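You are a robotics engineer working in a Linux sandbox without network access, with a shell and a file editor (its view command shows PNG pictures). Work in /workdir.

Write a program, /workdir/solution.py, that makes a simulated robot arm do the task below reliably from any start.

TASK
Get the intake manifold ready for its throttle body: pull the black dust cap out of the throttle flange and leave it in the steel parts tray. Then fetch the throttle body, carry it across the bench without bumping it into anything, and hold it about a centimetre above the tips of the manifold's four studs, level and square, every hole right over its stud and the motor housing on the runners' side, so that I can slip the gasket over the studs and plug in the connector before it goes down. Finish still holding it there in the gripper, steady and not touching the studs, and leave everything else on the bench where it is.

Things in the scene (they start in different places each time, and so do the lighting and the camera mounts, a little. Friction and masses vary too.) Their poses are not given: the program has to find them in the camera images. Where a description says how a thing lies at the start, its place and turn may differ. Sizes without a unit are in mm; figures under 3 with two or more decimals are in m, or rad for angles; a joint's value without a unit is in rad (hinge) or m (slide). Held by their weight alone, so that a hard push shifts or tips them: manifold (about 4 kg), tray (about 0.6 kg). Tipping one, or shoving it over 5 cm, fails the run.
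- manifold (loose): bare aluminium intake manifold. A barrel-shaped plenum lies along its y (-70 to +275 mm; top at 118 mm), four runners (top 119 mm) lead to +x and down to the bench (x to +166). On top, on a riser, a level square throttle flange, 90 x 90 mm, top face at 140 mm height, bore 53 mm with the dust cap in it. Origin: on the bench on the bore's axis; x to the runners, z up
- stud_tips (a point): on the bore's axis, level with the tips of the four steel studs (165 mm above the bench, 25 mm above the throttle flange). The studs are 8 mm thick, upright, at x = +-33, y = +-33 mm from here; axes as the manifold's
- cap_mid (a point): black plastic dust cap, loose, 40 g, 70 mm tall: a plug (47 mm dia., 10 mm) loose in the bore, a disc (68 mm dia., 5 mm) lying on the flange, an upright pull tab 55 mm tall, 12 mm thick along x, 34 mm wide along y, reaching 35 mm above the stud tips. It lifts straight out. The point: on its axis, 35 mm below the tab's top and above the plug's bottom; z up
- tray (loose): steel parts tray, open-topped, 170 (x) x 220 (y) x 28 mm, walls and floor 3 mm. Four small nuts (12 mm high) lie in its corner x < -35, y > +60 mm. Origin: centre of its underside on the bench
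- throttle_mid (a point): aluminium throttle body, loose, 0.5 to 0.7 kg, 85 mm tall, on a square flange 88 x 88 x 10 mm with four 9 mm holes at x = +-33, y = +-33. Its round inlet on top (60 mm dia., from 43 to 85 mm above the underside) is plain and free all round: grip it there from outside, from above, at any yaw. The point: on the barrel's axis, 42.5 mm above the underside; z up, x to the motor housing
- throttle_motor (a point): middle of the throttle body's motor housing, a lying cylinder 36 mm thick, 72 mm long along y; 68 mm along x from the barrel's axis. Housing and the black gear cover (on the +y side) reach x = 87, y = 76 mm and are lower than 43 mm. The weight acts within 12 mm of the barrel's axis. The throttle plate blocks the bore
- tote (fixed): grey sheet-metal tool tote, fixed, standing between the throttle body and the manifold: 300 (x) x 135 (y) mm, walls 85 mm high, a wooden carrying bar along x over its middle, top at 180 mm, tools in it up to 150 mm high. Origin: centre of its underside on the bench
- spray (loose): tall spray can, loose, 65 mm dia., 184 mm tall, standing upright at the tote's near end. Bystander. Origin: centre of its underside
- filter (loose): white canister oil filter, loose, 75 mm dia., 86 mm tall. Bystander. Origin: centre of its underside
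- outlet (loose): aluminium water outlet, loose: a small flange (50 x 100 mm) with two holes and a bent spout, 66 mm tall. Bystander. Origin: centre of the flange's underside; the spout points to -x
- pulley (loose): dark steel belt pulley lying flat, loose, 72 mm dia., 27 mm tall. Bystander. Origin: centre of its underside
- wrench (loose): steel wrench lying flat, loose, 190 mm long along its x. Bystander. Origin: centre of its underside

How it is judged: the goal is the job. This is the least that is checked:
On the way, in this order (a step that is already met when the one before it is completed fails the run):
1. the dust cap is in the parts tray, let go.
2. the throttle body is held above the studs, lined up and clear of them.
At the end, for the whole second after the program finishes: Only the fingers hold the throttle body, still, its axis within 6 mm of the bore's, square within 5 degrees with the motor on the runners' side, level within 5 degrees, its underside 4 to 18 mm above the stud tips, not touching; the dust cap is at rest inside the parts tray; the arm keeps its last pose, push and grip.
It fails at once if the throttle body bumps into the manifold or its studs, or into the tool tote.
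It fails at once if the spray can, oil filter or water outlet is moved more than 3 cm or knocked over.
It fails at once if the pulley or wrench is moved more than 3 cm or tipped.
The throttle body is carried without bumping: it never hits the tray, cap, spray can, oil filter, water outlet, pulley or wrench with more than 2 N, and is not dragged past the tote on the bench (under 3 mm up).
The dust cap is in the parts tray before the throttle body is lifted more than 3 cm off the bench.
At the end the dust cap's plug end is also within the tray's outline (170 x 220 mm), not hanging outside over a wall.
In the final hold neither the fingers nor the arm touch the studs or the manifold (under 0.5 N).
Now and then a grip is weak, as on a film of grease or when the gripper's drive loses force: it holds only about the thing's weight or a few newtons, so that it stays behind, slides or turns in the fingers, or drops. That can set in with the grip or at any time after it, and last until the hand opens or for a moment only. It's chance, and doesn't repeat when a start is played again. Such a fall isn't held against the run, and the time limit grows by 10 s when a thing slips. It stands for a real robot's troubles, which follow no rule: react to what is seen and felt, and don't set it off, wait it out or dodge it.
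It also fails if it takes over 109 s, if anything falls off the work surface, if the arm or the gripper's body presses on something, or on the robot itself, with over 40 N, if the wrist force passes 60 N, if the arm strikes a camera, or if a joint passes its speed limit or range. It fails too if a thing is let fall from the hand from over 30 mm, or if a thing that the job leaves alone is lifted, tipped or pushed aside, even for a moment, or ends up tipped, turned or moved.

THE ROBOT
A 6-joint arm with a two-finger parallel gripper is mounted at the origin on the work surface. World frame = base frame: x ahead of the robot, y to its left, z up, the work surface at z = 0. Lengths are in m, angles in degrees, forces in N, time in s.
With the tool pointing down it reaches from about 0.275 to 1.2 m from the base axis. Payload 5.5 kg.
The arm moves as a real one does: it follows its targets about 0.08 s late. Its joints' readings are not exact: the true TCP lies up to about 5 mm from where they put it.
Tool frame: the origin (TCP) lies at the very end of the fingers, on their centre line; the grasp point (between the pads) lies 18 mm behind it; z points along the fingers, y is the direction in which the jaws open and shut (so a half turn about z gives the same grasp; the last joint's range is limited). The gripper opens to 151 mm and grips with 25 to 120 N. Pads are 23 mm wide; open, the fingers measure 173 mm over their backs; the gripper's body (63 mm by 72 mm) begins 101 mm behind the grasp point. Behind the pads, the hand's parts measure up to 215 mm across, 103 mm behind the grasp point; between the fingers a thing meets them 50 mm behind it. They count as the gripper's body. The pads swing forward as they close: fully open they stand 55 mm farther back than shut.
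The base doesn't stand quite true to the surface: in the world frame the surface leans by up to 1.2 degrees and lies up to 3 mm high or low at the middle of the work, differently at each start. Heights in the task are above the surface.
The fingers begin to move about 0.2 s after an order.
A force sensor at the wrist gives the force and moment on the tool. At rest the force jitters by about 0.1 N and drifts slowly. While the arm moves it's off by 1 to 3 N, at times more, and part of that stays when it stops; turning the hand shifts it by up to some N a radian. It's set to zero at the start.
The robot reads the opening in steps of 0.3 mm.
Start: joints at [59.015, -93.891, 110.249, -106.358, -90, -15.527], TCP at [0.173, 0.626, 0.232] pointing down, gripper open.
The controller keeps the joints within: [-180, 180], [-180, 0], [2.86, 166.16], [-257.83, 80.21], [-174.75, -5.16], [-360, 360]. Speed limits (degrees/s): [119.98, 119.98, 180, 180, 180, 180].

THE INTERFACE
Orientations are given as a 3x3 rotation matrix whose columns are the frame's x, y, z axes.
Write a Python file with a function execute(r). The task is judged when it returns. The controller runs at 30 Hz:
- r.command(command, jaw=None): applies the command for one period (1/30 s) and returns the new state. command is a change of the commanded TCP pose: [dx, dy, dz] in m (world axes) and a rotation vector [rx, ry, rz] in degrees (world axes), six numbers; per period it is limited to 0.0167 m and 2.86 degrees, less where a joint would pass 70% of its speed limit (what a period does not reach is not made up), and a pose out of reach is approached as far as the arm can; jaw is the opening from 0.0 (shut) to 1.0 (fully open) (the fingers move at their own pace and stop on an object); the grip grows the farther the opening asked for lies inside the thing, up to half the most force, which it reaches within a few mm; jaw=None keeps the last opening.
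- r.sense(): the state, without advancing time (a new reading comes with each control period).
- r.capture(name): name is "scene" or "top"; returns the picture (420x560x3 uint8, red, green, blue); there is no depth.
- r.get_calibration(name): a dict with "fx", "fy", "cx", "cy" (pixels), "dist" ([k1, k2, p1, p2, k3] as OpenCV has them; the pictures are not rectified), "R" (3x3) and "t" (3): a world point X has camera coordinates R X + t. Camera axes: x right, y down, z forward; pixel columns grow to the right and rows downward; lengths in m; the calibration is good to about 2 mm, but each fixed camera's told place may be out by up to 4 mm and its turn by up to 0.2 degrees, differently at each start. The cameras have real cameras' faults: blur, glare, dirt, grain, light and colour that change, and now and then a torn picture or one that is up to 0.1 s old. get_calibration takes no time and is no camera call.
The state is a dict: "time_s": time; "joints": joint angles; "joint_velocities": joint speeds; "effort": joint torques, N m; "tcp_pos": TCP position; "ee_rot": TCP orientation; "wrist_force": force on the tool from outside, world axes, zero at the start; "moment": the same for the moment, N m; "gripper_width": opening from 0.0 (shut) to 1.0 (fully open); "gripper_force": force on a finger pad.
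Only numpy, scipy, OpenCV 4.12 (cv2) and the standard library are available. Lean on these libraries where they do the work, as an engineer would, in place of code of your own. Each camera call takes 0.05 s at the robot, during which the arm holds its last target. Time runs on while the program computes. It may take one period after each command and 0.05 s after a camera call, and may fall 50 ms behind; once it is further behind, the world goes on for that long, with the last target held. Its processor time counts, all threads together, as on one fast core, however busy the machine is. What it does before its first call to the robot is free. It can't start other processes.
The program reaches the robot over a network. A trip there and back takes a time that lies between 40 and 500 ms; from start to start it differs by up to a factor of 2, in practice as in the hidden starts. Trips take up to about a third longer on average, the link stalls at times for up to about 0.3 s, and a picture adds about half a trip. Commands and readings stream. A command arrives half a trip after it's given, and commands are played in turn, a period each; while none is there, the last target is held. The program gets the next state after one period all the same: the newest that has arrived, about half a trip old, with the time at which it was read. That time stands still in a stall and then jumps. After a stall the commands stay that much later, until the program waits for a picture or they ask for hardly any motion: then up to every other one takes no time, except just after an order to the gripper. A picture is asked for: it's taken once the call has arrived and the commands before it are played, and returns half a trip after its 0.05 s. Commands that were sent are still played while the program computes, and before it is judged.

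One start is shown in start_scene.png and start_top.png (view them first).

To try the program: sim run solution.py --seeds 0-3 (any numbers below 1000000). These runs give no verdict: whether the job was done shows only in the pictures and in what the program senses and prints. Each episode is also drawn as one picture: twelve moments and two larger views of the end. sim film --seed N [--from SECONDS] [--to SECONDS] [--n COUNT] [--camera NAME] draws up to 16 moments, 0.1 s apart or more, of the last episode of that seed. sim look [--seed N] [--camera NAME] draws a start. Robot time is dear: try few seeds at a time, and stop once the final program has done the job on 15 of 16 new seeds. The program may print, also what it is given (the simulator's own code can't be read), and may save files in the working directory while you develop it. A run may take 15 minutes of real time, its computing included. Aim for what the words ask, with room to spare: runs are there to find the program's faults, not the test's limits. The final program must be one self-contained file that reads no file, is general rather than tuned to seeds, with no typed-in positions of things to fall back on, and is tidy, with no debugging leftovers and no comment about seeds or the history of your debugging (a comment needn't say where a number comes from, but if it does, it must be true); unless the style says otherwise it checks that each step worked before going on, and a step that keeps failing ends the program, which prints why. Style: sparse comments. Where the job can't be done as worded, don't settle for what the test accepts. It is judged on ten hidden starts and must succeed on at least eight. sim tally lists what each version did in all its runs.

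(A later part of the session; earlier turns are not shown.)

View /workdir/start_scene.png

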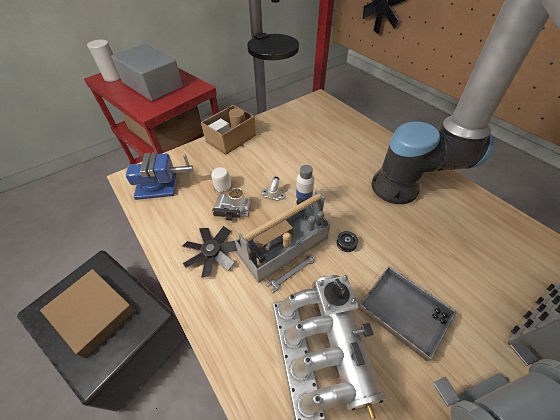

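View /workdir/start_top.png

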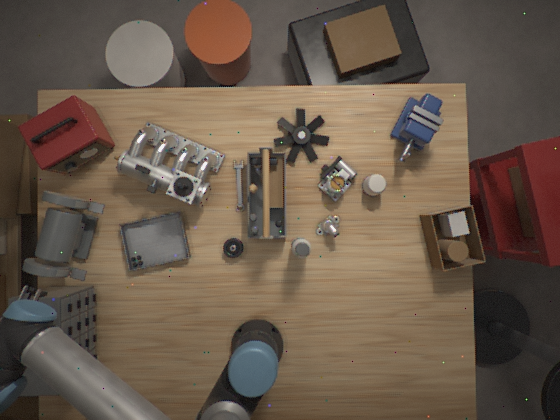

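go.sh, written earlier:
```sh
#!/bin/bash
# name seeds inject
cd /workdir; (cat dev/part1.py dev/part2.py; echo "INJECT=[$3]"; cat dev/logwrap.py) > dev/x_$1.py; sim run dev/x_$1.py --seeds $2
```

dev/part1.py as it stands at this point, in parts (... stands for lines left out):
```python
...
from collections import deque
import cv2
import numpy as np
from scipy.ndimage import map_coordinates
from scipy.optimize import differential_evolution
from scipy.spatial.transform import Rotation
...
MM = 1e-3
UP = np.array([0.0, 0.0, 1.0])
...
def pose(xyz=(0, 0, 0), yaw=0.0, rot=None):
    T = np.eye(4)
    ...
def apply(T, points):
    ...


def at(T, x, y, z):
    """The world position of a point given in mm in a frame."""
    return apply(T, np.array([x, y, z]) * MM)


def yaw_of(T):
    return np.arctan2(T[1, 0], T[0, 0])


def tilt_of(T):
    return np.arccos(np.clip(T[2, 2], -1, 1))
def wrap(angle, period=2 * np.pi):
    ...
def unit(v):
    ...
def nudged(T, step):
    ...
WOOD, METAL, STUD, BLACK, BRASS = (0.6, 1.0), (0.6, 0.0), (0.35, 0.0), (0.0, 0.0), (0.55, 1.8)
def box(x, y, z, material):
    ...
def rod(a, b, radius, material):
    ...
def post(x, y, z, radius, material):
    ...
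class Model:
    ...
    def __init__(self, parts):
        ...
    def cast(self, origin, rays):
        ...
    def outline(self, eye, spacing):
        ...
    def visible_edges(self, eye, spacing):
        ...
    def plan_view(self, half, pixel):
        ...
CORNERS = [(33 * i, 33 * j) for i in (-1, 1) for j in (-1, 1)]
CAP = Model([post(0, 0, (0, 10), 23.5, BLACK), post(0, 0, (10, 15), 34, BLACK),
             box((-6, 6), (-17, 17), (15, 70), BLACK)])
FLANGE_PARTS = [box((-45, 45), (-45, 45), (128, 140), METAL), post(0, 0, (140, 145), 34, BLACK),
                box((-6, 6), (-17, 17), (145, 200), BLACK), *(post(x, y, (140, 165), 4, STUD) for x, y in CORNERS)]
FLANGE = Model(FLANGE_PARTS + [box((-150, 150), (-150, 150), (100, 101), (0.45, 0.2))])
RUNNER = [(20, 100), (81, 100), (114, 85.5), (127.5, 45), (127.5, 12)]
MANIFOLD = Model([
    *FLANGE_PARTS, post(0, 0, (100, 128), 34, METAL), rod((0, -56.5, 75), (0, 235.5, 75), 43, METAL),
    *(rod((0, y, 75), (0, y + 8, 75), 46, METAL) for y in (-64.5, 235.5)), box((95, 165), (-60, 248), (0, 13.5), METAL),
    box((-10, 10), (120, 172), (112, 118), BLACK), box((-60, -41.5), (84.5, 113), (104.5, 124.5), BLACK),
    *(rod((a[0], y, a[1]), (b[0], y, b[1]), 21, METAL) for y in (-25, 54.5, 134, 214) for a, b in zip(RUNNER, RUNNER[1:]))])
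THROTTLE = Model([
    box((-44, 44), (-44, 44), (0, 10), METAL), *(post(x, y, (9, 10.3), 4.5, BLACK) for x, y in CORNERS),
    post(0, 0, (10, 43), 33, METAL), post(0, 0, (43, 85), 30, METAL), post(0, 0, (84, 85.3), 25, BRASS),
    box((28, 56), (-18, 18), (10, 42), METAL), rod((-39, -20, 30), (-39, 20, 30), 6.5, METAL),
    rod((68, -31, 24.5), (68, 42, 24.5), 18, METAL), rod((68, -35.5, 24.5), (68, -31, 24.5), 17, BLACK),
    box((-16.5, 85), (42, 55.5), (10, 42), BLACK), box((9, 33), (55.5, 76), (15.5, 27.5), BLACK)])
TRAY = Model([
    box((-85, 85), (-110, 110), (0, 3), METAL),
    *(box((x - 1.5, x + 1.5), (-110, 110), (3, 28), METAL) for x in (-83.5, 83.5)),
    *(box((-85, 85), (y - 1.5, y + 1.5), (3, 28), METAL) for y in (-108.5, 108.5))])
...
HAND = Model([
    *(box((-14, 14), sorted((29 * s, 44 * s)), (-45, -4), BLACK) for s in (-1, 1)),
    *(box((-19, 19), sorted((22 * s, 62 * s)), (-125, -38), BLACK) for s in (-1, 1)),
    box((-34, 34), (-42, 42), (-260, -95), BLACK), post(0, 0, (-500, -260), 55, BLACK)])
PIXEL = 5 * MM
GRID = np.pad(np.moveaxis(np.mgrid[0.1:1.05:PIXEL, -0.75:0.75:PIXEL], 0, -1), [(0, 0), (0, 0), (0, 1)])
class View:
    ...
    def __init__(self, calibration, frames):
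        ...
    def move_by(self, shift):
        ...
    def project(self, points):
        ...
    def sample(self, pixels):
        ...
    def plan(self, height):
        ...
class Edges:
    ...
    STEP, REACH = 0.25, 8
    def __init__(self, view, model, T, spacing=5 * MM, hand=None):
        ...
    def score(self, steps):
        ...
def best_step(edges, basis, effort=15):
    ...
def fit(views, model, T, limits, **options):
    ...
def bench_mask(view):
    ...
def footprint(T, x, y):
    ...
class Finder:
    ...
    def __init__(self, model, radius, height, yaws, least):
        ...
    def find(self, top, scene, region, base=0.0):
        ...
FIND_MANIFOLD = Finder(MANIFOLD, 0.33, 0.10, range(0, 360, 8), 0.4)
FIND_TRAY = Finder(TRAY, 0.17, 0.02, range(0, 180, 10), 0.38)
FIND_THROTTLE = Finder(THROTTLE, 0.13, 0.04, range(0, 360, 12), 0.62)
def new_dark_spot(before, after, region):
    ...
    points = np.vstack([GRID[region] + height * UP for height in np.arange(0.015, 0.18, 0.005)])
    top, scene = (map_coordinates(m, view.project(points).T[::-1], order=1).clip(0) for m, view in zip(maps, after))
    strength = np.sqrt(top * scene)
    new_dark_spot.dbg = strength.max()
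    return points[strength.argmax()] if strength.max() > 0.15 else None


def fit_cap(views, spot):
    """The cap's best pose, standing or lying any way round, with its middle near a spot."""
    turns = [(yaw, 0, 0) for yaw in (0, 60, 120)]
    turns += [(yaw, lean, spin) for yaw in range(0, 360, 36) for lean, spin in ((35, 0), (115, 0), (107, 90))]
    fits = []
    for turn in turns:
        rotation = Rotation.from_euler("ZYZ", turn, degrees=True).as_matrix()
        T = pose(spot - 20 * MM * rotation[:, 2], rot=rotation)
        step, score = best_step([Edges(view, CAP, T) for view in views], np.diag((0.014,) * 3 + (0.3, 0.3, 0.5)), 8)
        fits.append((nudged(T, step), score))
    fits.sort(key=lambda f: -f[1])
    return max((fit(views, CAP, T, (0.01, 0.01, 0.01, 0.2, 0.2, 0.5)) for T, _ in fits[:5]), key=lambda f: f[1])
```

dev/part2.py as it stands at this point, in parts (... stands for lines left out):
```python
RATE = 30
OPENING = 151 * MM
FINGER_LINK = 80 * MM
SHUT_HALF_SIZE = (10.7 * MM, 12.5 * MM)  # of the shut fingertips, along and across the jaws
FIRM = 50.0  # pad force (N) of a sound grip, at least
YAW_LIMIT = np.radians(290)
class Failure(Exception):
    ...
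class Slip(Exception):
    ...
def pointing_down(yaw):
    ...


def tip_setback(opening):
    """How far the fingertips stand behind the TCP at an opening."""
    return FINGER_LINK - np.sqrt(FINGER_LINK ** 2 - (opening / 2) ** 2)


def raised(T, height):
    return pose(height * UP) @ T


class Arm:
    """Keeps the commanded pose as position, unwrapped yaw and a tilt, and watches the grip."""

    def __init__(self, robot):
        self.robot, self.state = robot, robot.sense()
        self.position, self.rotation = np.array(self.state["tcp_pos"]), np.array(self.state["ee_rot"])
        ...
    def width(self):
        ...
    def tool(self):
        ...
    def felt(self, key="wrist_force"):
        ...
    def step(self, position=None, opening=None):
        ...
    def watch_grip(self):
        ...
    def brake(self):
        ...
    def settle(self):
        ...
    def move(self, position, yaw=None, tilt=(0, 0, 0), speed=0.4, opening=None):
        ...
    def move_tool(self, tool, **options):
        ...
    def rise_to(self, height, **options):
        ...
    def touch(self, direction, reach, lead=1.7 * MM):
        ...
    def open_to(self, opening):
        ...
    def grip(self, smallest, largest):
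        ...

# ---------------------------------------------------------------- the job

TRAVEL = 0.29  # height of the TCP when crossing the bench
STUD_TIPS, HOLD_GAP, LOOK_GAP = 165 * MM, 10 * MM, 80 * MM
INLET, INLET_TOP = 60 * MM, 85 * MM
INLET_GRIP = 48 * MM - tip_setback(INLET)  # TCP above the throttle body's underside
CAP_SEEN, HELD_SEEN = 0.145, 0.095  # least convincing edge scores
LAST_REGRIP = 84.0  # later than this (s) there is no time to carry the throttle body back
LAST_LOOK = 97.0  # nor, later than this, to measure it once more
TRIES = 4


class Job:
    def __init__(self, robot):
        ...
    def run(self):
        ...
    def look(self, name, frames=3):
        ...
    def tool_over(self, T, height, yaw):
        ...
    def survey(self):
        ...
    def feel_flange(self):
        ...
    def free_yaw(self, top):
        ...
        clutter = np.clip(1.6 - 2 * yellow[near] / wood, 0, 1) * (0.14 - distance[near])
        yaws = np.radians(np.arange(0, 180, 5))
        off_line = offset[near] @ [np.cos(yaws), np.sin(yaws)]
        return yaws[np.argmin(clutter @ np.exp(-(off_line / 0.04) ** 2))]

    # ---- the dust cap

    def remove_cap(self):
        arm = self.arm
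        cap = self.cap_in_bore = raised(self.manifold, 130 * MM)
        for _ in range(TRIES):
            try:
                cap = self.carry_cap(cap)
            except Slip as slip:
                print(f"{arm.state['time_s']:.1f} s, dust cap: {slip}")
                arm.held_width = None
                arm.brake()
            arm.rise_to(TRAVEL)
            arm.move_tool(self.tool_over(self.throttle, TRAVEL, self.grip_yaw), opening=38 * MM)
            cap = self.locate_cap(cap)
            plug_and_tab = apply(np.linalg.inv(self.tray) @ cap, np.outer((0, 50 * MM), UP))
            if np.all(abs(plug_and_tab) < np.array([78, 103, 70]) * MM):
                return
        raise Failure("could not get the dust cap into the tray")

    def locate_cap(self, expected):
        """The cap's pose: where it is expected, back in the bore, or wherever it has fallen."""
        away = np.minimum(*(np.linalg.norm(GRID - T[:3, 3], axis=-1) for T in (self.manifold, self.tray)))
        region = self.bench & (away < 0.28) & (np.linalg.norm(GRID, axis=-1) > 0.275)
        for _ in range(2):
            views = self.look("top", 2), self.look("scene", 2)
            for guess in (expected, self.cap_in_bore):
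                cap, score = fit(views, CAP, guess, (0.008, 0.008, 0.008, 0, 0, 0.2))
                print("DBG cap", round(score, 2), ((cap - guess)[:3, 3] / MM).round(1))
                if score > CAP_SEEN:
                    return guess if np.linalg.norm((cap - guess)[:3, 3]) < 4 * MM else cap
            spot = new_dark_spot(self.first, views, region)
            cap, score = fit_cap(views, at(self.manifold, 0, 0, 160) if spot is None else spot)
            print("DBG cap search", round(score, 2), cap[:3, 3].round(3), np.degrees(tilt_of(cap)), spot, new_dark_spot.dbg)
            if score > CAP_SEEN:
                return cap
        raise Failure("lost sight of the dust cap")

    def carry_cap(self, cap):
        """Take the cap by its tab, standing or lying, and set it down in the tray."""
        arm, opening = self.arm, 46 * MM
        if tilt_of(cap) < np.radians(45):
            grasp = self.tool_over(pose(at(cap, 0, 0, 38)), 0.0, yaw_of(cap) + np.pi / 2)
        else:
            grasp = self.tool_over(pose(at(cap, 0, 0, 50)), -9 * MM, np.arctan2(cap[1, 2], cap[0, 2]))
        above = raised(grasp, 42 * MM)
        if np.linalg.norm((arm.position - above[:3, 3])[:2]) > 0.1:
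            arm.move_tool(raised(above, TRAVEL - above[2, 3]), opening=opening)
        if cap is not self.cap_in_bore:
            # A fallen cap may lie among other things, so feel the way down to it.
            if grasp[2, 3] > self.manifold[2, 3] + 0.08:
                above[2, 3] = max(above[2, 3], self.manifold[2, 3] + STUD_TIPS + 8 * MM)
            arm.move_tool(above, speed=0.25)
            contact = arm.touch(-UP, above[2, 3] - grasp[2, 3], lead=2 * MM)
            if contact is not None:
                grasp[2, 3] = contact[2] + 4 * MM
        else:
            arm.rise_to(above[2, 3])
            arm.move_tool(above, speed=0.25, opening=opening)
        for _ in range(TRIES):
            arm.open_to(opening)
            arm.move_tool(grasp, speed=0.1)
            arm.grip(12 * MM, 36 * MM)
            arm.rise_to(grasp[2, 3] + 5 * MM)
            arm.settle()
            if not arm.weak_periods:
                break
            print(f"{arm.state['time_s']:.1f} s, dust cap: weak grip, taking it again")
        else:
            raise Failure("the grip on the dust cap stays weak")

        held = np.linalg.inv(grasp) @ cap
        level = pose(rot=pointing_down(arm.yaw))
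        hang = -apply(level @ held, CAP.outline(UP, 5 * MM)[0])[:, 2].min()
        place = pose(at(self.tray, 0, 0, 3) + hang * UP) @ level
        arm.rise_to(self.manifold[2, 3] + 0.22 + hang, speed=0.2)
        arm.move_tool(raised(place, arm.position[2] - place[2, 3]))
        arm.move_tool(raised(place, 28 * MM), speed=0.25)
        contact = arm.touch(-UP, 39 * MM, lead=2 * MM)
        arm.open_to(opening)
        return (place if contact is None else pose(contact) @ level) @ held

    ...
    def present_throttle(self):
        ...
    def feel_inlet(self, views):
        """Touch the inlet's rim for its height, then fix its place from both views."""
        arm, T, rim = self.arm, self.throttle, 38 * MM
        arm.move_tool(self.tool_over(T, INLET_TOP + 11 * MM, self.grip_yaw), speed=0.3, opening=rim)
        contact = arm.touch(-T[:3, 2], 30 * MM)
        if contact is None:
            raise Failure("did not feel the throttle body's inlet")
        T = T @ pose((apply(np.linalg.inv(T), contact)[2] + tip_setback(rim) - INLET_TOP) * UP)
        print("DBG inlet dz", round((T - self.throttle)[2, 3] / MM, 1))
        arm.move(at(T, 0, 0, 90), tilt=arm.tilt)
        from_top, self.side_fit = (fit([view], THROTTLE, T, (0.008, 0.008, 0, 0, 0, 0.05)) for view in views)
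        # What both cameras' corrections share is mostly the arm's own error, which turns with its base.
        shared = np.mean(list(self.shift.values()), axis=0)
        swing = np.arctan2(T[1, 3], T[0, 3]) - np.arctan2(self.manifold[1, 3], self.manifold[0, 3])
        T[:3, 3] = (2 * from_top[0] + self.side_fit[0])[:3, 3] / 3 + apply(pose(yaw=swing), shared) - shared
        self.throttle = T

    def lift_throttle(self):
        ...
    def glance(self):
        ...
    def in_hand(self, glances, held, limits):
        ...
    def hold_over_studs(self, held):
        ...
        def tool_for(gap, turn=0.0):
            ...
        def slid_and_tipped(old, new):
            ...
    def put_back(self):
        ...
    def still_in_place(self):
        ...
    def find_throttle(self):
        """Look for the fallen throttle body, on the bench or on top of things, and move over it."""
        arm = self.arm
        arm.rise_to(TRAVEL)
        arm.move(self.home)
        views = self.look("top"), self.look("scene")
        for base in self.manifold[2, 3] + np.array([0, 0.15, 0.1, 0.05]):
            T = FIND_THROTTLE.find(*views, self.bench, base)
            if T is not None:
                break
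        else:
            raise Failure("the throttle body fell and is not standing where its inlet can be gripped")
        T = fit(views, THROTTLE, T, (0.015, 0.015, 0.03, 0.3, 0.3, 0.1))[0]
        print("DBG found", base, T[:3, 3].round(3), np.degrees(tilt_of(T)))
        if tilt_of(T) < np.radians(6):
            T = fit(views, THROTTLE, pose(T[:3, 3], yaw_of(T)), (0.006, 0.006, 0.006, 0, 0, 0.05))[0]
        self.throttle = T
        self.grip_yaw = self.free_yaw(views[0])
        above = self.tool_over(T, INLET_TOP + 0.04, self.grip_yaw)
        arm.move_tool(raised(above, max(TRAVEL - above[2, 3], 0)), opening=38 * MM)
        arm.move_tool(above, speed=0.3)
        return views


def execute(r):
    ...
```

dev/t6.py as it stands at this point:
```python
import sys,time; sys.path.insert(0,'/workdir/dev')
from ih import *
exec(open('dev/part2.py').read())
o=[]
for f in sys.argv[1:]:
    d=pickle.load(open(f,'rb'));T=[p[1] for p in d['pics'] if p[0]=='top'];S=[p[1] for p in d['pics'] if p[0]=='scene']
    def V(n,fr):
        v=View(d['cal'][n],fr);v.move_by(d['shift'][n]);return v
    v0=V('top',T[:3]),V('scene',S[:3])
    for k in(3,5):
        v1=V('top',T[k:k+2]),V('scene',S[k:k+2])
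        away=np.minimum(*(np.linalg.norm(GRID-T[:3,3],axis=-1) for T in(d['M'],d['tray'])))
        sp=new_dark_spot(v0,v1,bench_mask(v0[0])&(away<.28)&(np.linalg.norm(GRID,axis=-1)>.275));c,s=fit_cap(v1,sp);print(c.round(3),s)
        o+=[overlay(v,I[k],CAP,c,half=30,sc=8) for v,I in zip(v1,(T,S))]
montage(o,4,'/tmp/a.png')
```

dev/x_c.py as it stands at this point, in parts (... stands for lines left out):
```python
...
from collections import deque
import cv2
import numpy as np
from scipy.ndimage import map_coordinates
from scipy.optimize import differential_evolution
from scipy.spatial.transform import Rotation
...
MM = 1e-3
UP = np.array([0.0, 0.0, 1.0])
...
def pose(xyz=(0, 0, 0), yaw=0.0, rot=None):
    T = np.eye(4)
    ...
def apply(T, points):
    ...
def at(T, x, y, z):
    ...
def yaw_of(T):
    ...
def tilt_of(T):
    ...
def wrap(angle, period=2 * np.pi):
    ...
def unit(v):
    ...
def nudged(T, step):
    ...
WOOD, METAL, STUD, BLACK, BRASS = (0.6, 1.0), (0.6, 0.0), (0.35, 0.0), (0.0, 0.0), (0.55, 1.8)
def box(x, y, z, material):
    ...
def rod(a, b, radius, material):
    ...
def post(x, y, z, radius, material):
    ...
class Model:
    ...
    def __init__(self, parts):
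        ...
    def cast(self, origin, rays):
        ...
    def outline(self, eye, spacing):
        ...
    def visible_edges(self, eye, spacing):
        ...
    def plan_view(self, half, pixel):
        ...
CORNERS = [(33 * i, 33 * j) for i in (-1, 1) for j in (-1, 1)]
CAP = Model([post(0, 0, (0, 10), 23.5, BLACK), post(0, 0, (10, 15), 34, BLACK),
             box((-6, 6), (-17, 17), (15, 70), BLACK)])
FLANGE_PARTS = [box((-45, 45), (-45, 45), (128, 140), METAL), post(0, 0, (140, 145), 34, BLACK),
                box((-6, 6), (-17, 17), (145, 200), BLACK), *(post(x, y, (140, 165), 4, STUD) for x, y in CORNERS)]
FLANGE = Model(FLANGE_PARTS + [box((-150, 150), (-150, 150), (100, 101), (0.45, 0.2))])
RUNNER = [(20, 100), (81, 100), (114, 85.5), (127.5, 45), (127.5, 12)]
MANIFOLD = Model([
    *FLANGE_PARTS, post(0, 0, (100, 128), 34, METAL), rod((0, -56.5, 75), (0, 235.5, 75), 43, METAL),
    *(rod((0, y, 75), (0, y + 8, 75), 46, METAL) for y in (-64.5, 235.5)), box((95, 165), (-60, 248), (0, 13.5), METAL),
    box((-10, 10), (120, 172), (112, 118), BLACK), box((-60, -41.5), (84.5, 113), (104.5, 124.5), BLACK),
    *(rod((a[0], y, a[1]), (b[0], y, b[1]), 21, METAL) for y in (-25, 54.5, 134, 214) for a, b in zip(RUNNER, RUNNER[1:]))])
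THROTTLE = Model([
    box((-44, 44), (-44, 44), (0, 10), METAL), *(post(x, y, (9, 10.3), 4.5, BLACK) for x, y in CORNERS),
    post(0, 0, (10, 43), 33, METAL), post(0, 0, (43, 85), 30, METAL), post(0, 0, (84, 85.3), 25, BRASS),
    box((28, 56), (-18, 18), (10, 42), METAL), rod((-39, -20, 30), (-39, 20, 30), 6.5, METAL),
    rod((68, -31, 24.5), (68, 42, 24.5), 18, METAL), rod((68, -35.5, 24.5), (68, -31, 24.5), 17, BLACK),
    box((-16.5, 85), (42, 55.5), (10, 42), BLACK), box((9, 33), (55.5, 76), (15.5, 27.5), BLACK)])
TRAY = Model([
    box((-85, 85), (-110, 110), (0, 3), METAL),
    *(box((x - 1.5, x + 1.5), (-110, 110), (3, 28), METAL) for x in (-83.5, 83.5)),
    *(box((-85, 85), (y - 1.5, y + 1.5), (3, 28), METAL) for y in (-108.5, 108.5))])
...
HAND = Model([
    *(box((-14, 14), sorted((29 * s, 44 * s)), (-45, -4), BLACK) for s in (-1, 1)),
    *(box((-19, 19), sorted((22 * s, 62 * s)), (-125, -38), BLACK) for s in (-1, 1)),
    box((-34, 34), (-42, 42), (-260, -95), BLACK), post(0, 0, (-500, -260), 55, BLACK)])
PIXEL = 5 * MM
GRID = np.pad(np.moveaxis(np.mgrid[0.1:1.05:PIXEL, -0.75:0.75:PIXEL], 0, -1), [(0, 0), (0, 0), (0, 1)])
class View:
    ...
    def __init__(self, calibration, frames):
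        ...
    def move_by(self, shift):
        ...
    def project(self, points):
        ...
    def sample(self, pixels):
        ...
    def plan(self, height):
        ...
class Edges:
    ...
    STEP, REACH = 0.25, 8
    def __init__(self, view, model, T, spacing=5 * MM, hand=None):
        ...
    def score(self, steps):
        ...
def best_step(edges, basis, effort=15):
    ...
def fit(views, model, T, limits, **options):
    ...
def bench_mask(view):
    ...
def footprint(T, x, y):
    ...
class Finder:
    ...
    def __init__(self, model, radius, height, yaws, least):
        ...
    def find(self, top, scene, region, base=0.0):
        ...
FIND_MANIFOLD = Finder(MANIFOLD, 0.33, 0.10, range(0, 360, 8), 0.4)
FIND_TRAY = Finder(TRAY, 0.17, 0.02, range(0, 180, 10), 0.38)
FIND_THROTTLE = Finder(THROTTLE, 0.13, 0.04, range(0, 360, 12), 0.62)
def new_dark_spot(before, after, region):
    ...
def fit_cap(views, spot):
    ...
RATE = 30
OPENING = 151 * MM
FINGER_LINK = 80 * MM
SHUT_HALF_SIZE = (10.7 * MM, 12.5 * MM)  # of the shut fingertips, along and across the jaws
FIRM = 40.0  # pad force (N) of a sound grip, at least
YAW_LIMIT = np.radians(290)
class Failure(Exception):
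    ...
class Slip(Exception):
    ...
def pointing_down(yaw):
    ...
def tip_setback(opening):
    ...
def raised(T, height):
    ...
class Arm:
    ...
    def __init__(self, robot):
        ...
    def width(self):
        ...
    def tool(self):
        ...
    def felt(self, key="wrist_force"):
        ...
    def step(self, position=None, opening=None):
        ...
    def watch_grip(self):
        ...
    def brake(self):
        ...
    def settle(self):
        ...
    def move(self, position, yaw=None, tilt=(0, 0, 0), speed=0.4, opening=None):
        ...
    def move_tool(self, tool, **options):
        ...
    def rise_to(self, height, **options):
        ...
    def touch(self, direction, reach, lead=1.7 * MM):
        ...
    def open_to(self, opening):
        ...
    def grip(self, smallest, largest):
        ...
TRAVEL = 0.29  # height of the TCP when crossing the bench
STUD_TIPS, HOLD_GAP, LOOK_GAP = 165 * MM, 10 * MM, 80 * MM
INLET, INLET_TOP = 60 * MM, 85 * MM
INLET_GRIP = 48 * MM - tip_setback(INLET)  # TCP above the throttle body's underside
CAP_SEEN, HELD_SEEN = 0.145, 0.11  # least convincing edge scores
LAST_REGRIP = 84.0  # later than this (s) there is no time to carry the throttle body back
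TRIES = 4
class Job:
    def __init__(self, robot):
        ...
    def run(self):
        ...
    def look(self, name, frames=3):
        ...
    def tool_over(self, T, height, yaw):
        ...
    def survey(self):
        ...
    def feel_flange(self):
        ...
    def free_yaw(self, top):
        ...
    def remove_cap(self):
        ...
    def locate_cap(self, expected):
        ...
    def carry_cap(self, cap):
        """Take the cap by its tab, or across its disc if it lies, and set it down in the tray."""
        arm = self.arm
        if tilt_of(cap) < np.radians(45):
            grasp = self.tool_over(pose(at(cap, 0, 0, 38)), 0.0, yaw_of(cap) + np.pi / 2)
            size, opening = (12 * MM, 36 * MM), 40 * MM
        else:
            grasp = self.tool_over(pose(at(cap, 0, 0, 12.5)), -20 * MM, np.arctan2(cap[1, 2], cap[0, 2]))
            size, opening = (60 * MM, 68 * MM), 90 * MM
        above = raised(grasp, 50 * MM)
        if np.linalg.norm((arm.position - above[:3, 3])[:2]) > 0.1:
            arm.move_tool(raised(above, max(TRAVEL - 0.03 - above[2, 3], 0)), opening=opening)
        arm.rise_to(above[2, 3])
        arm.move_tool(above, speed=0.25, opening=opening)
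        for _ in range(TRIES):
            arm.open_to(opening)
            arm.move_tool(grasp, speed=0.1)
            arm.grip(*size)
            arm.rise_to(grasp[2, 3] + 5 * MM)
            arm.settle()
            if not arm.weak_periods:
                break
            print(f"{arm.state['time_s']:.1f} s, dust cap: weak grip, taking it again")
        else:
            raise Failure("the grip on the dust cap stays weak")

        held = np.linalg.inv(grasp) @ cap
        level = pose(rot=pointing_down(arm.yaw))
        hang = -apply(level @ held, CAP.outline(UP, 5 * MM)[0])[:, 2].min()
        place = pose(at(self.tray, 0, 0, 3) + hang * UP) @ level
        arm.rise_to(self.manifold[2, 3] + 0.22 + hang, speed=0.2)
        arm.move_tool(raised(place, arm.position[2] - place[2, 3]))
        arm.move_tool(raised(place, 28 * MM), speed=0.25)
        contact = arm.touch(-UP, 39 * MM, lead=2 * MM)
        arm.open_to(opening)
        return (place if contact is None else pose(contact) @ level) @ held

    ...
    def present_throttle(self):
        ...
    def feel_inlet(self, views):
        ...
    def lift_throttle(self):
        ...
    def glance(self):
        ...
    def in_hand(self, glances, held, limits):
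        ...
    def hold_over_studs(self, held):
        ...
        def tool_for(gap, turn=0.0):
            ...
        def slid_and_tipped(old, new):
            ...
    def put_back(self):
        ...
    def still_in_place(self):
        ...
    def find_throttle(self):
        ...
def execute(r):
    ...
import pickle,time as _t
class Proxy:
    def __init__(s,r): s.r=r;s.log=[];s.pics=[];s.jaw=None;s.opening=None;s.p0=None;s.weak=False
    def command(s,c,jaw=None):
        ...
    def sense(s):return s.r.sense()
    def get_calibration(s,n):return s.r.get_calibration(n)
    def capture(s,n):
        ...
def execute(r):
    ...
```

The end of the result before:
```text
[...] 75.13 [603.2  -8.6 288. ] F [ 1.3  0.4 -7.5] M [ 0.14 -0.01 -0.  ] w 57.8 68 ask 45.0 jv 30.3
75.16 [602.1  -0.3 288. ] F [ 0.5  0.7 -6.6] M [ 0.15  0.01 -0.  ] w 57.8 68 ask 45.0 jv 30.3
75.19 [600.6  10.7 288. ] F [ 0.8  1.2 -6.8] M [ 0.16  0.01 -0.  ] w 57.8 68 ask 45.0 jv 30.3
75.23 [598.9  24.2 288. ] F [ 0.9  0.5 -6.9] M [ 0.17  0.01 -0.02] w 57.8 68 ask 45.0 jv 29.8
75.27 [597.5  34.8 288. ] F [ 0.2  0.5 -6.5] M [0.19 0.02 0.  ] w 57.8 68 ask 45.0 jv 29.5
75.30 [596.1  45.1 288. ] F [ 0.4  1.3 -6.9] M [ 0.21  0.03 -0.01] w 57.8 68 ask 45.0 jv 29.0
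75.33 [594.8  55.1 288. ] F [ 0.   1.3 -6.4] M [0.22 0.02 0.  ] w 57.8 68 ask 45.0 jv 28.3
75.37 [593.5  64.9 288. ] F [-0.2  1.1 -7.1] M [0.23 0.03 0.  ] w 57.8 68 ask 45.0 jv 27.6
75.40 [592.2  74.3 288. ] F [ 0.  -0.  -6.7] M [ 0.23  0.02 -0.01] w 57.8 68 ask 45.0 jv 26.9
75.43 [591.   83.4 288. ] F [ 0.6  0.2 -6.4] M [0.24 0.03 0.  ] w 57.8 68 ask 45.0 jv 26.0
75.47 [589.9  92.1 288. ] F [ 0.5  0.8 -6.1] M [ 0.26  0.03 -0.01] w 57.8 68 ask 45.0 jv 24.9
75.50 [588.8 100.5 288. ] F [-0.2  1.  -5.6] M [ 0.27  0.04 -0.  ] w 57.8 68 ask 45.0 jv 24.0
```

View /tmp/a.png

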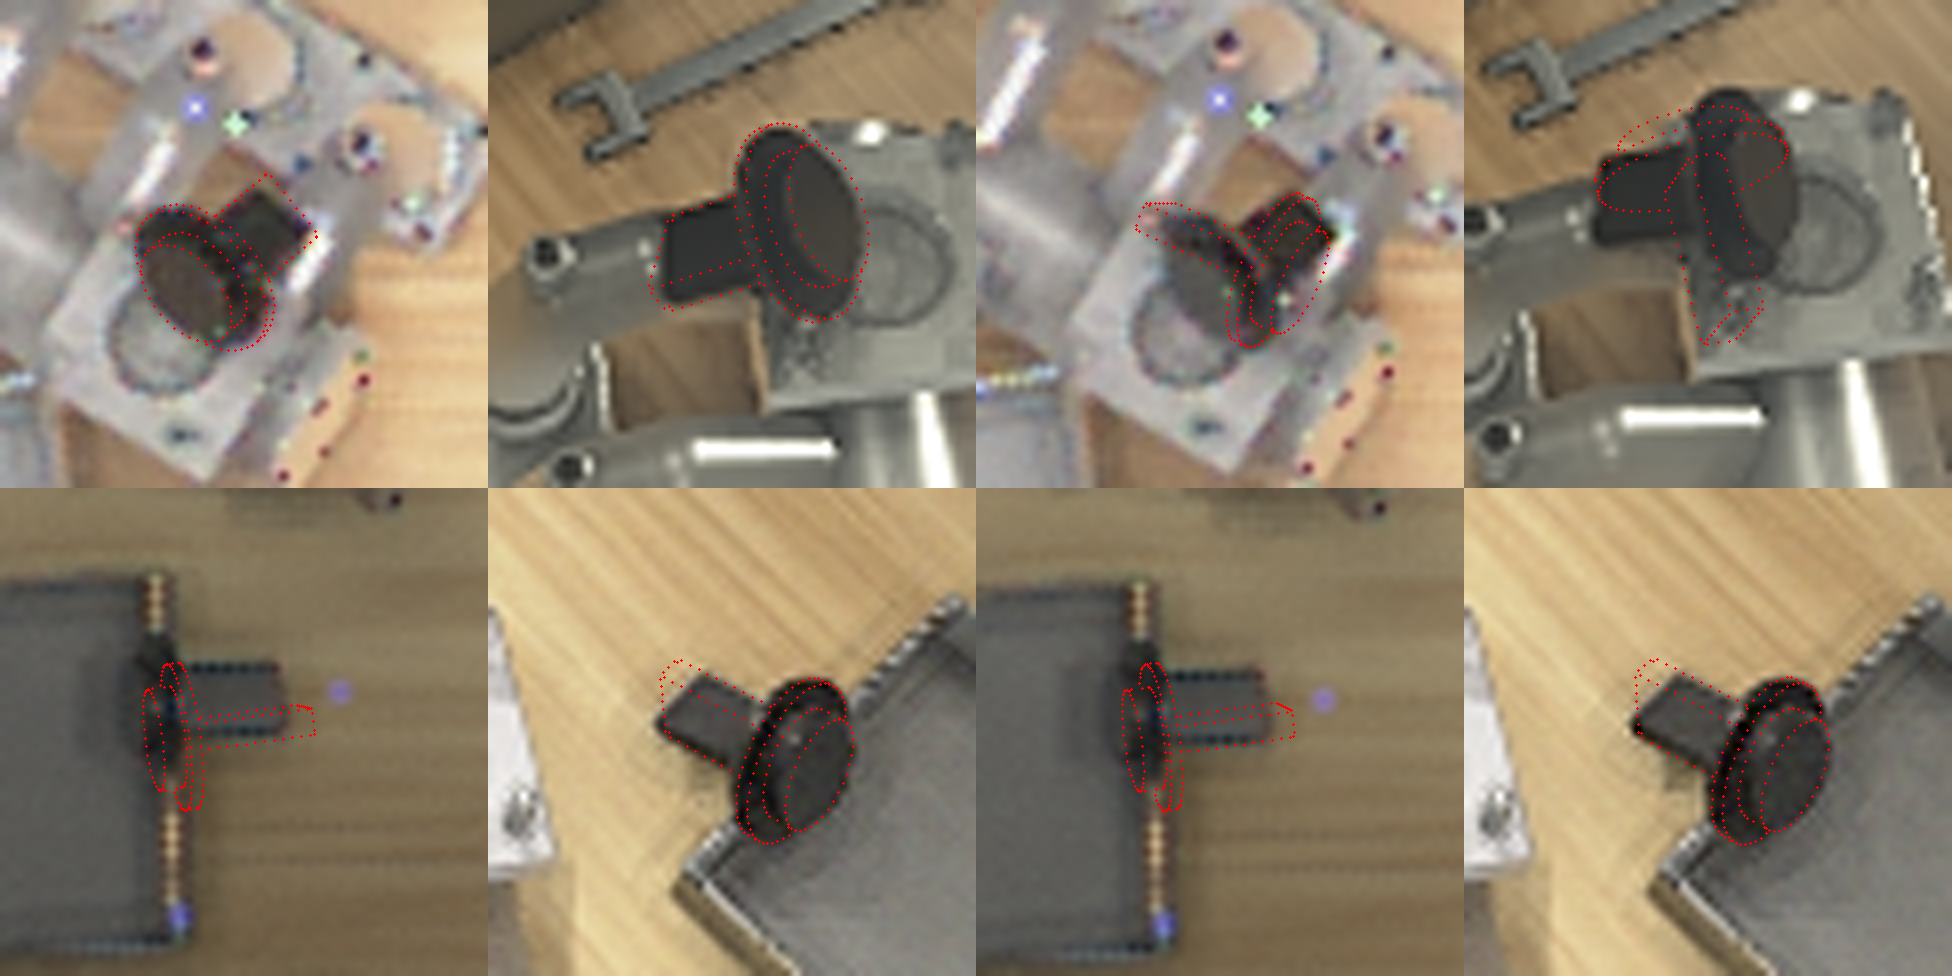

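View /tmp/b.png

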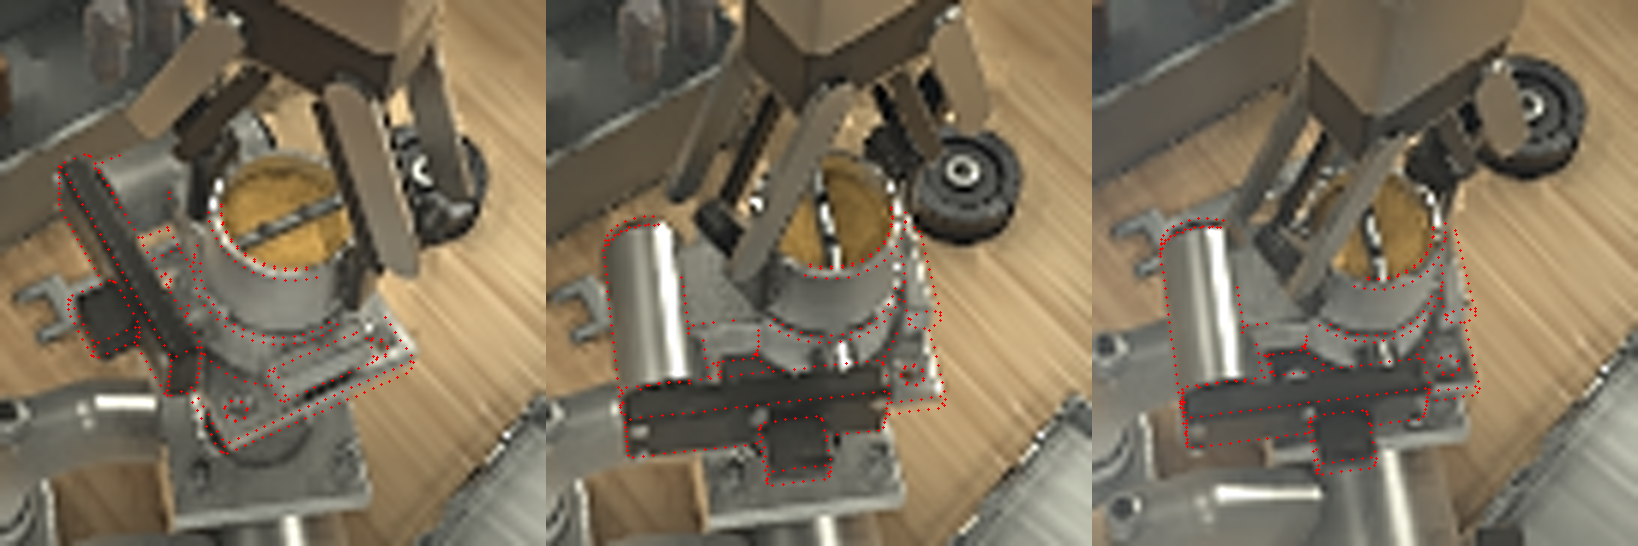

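```bash
cd /workdir; python3 - <<'E'
s=open('dev/part1.py').read()
a=s.index("def fit_cap")
s=s[:a]+'''def lowest_of_cap(T):
    return apply(T, CAP.outline(UP, 5 * MM)[0])[:, 2].min()


def fit_cap(views, spot, floor):
    """The cap's best pose, standing or lying any way round, near a spot and not below the floor."""
    turns = [(yaw, 0, 0) for yaw in (0, 60, 120)]
    turns += [(yaw, lean, spin) for yaw in range(0, 360, 30) for lean, spin in ((35, 0), (120, 0), (110, 90))]
    fits = []
    for turn in turns:
        rotation = Rotation.from_euler("ZYZ", turn, degrees=True).as_matrix()
        fits.append((pose(spot - 20 * MM * rotation[:, 2], rot=rotation), 0.0))
    for keep, scale in ((len(turns), 1.0), (14, 0.8), (6, 0.6), (3, 0.3)):
        starts, fits = sorted(fits, key=lambda f: -f[1])[:keep], []
        for T, _ in starts:
            T = raised(T, max(floor - lowest_of_cap(T), 0))
            limits = scale * np.diag((0.016, 0.016, 0.016, 0.3, 0.3, 0.4))
            step, score = best_step([Edges(view, CAP, T) for view in views], limits, 12)
            fits.append((nudged(T, step), score))
    return max(fits, key=lambda f: f[1])
'''
s=s.replace('''def yaw_of(T):''','''def raised(T, height):
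    return pose(height * UP) @ T


def yaw_of(T):''')
open('dev/part1.py','w').write(s)
s=open('dev/part2.py').read()
s=s.replace('''def raised(T, height):
    return pose(height * UP) @ T


''','')
a=s.index("    def remove_cap");b=s.index("        above = raised(grasp, 42")
s=s[:a]+'''    def remove_cap(self):
        arm = self.arm
        cap = self.cap_in_bore = raised(self.manifold, 130 * MM)
        for attempt in range(TRIES):
            try:
                placed = self.carry_cap(cap, by_disc=attempt % 2 == 1)
            except Slip as slip:
                print(f"{arm.state['time_s']:.1f} s, dust cap: {slip}")
                placed = arm.held_width = None
                arm.brake()
                arm.open_to(arm.width + 20 * MM)
            arm.rise_to(TRAVEL)
            arm.move_tool(self.tool_over(self.throttle, TRAVEL, self.grip_yaw), opening=RIM)
            cap = self.locate_cap(placed)
            plug_and_tab = apply(np.linalg.inv(self.tray) @ cap, np.outer((0, 50 * MM), UP))
            if np.all(abs(plug_and_tab) < np.array([78, 103, 70]) * MM):
                return
        raise Failure("could not get the dust cap into the tray")

    def locate_cap(self, placed):
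        """The cap's pose: where it was placed, back in the bore, or wherever it has fallen."""
        away = np.minimum(*(np.linalg.norm(GRID - T[:3, 3], axis=-1) for T in (self.manifold, self.tray)))
        region = self.bench & (away < 0.28) & (np.linalg.norm(GRID, axis=-1) > 0.275)
        for _ in range(2):
            views = self.look("top", 2), self.look("scene", 2)
            if placed is not None and fit(views, CAP, placed, (0.008, 0.008, 0.008, 0, 0, 0.2))[1] > CAP_SEEN:
                return placed
            spot = new_dark_spot(self.first, views, region)
            spot = at(self.cap_in_bore, 0, 0, 25) if spot is None else spot
            cap, score = fit_cap(views, spot, self.manifold[2, 3] - 3 * MM)
            in_bore = fit(views, CAP, self.cap_in_bore, (0.004, 0.004, 0.002, 0, 0, 0.2))[1]
            print("DBG cap search", round(score, 2), round(in_bore, 2), cap[:3, 3].round(3), np.degrees(tilt_of(cap)), spot, new_dark_spot.dbg)
            if in_bore > max(CAP_SEEN, 0.8 * score):
                return self.cap_in_bore
            if score > CAP_SEEN:
                return cap
        raise Failure("lost sight of the dust cap")

    def carry_cap(self, cap, by_disc):
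        """Take the cap by its tab (or by its disc, if it lies) and set it down in the tray."""
        arm, size, opening = self.arm, (12 * MM, 36 * MM), 46 * MM
        heading = np.arctan2(cap[1, 2], cap[0, 2])
        if tilt_of(cap) < np.radians(45):
            grasp = self.tool_over(pose(at(cap, 0, 0, 38)), 0.0, yaw_of(cap) + np.pi / 2)
        elif by_disc:
            grasp = self.tool_over(pose(at(cap, 0, 0, 12.5)), -20 * MM, heading)
            size, opening = (56 * MM, 68 * MM), 88 * MM
        else:
            grasp = self.tool_over(pose(at(cap, 0, 0, 50)), -9 * MM, heading)
'''+s[b:]
s=s.replace("arm.grip(12 * MM, 36 * MM)","arm.grip(*size)").replace("hang = -apply(level @ held, CAP.outline(UP, 5 * MM)[0])[:, 2].min()","hang = -lowest_of_cap(level @ held)")
s=s.replace("grasp[2, 3] = contact[2] + 4 * MM","grasp[2, 3] = contact[2] + tip_setback(opening) - tip_setback(size[0]) + 1 * MM")
s=s.replace("self.manifold[2, 3] + STUD_TIPS + 8 * MM)","self.manifold[2, 3] + STUD_TIPS + 15 * MM)")
s=s.replace("arm, T, rim = self.arm, self.throttle, 38 * MM","arm, T = self.arm, self.throttle").replace("opening=rim","opening=RIM").replace("tip_setback(rim)","tip_setback(RIM)").replace("opening=38 * MM","opening=RIM")
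s=s.replace("CAP_SEEN, HELD","RIM = 38 * MM  # opening at which the fingertips land on the inlet's rim\nCAP_SEEN, HELD")
open('dev/part2.py','w').write(s)
s=open('dev/t6.py').read()
s=s.replace("c,s=fit_cap(v1,sp);print(c.round(3),s)","t0=time.time();c,s=fit_cap(v1,sp,d['M'][2,3]-.003);print(c[:3,3].round(3),np.degrees(tilt_of(c)),s,time.time()-t0)").replace("for k in(3,5):","for k in(3,5)[:1+(len(T)>6 and len(o)<8)]:")
open('dev/t6.py','w').write(s)
E
OPENBLAS_NUM_THREADS=1 python3 dev/t6.py data/r_217301855.pkl data/r_217408536.pkl data/r_216336995.pkl data/r_216553523.pkl data/r_217018687.pkl data/r_216783070.pkl
```

View /tmp/a.png

```text
[0.593 0.155 0.171] 129.48826771923595 0.3260881277945761 1.2792108058929443
[0.588 0.157 0.17 ] 120.99865079730833 0.30814450374439206 1.3371586799621582
[0.449 0.3   0.042] 121.73484820003098 0.36514723045082914 1.233344554901123
[0.449 0.299 0.044] 119.46990836056553 0.3801847076447564 1.3522875308990479
[0.414 0.202 0.039] 117.13579197631489 0.3237207243526369 1.2415709495544434
[0.345 0.328 0.035] 115.07245644444056 0.25494188611123153 1.1889092922210693
[0.339 0.311 0.041] 112.95261708790497 0.31976775251155154 1.257749319076538
[ 0.305  0.333 -0.009] 5.048892621298456 0.25480068429006036 1.2652392387390137
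```

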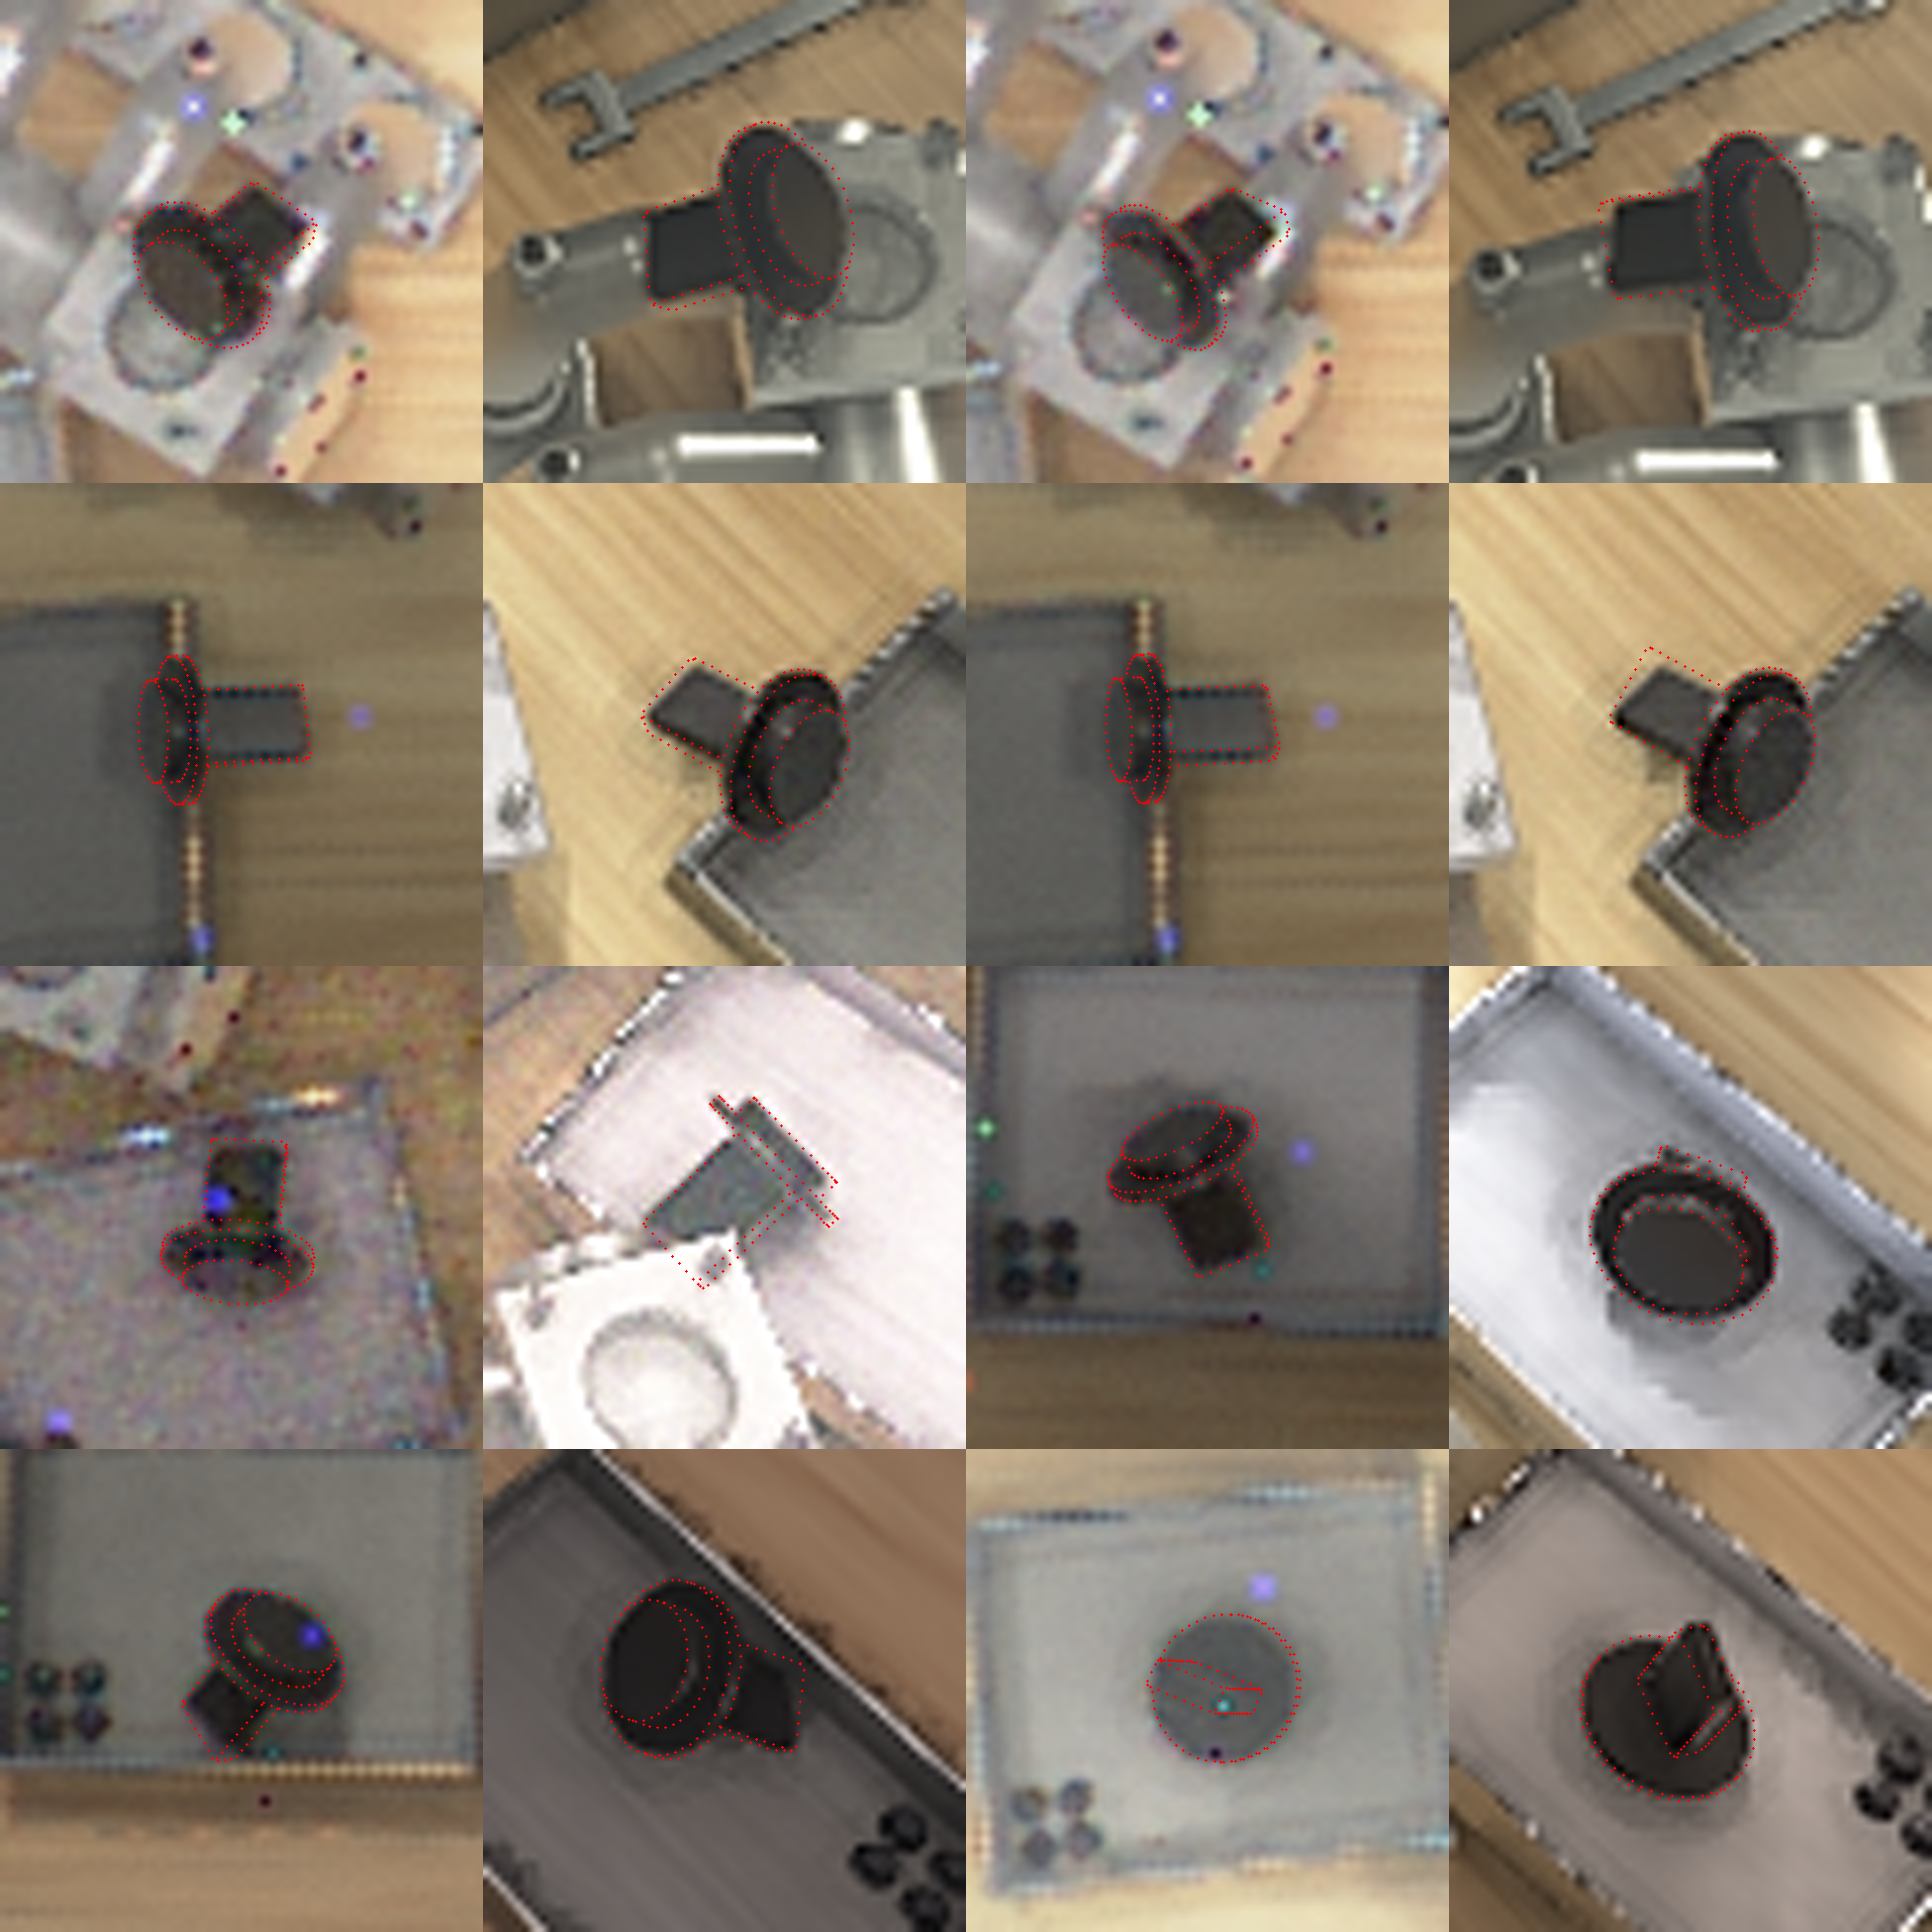

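```bash
cd /workdir; dev/go.sh a 18-19 "('cap','drop',0,.08)" | grep -v drawn
```

```text
seed 18: ran (53.14 s, 4.2 s of it while the program computed)
  peaks (forces smoothed over 0.04 s; joint_speed as a share of its limit): {'wrist_N': 18.54, 'joint_speed': 0.42}
  printed:
    INJECT ('cap', 'drop', 0, 0.08) 25.55
    26.5 s, dust cap: it left the fingers
    DBG cap search 0.41 0.08 [0.47  0.288 0.034] 114.4745591857118 [0.48  0.31  0.025] 0.6070903620336088
    DBG inlet dz -0.7
    DBG weight [-0.1 -0.3  6.4] 40.8083
    DBG loose 0.197 1.06 [ 5.1 -0.6 -0.8] 2.0 firm [ 2.5 -0.8  0. ] -0.2
    DBG last 0.228 0.16 2.4 0.5 50.6583
    data/r_217608643.pkl
seed 19: stopped at 51.65 s: the force at the wrist passed 60 N (51.65 s, 4.12 s of it while the program computed)
  peaks (forces smoothed over 0.04 s; joint_speed as a share of its limit): {'wrist_N': 60.18, 'joint_speed': 0.53}
  printed:
    INJECT ('cap', 'drop', 0, 0.08) 29.5583
    30.6 s, dust cap: it left the fingers
    DBG cap search 0.38 0.07 [0.448 0.299 0.044] 119.97717338663246 [0.45  0.265 0.015] 0.6483495717661131
2 run
```

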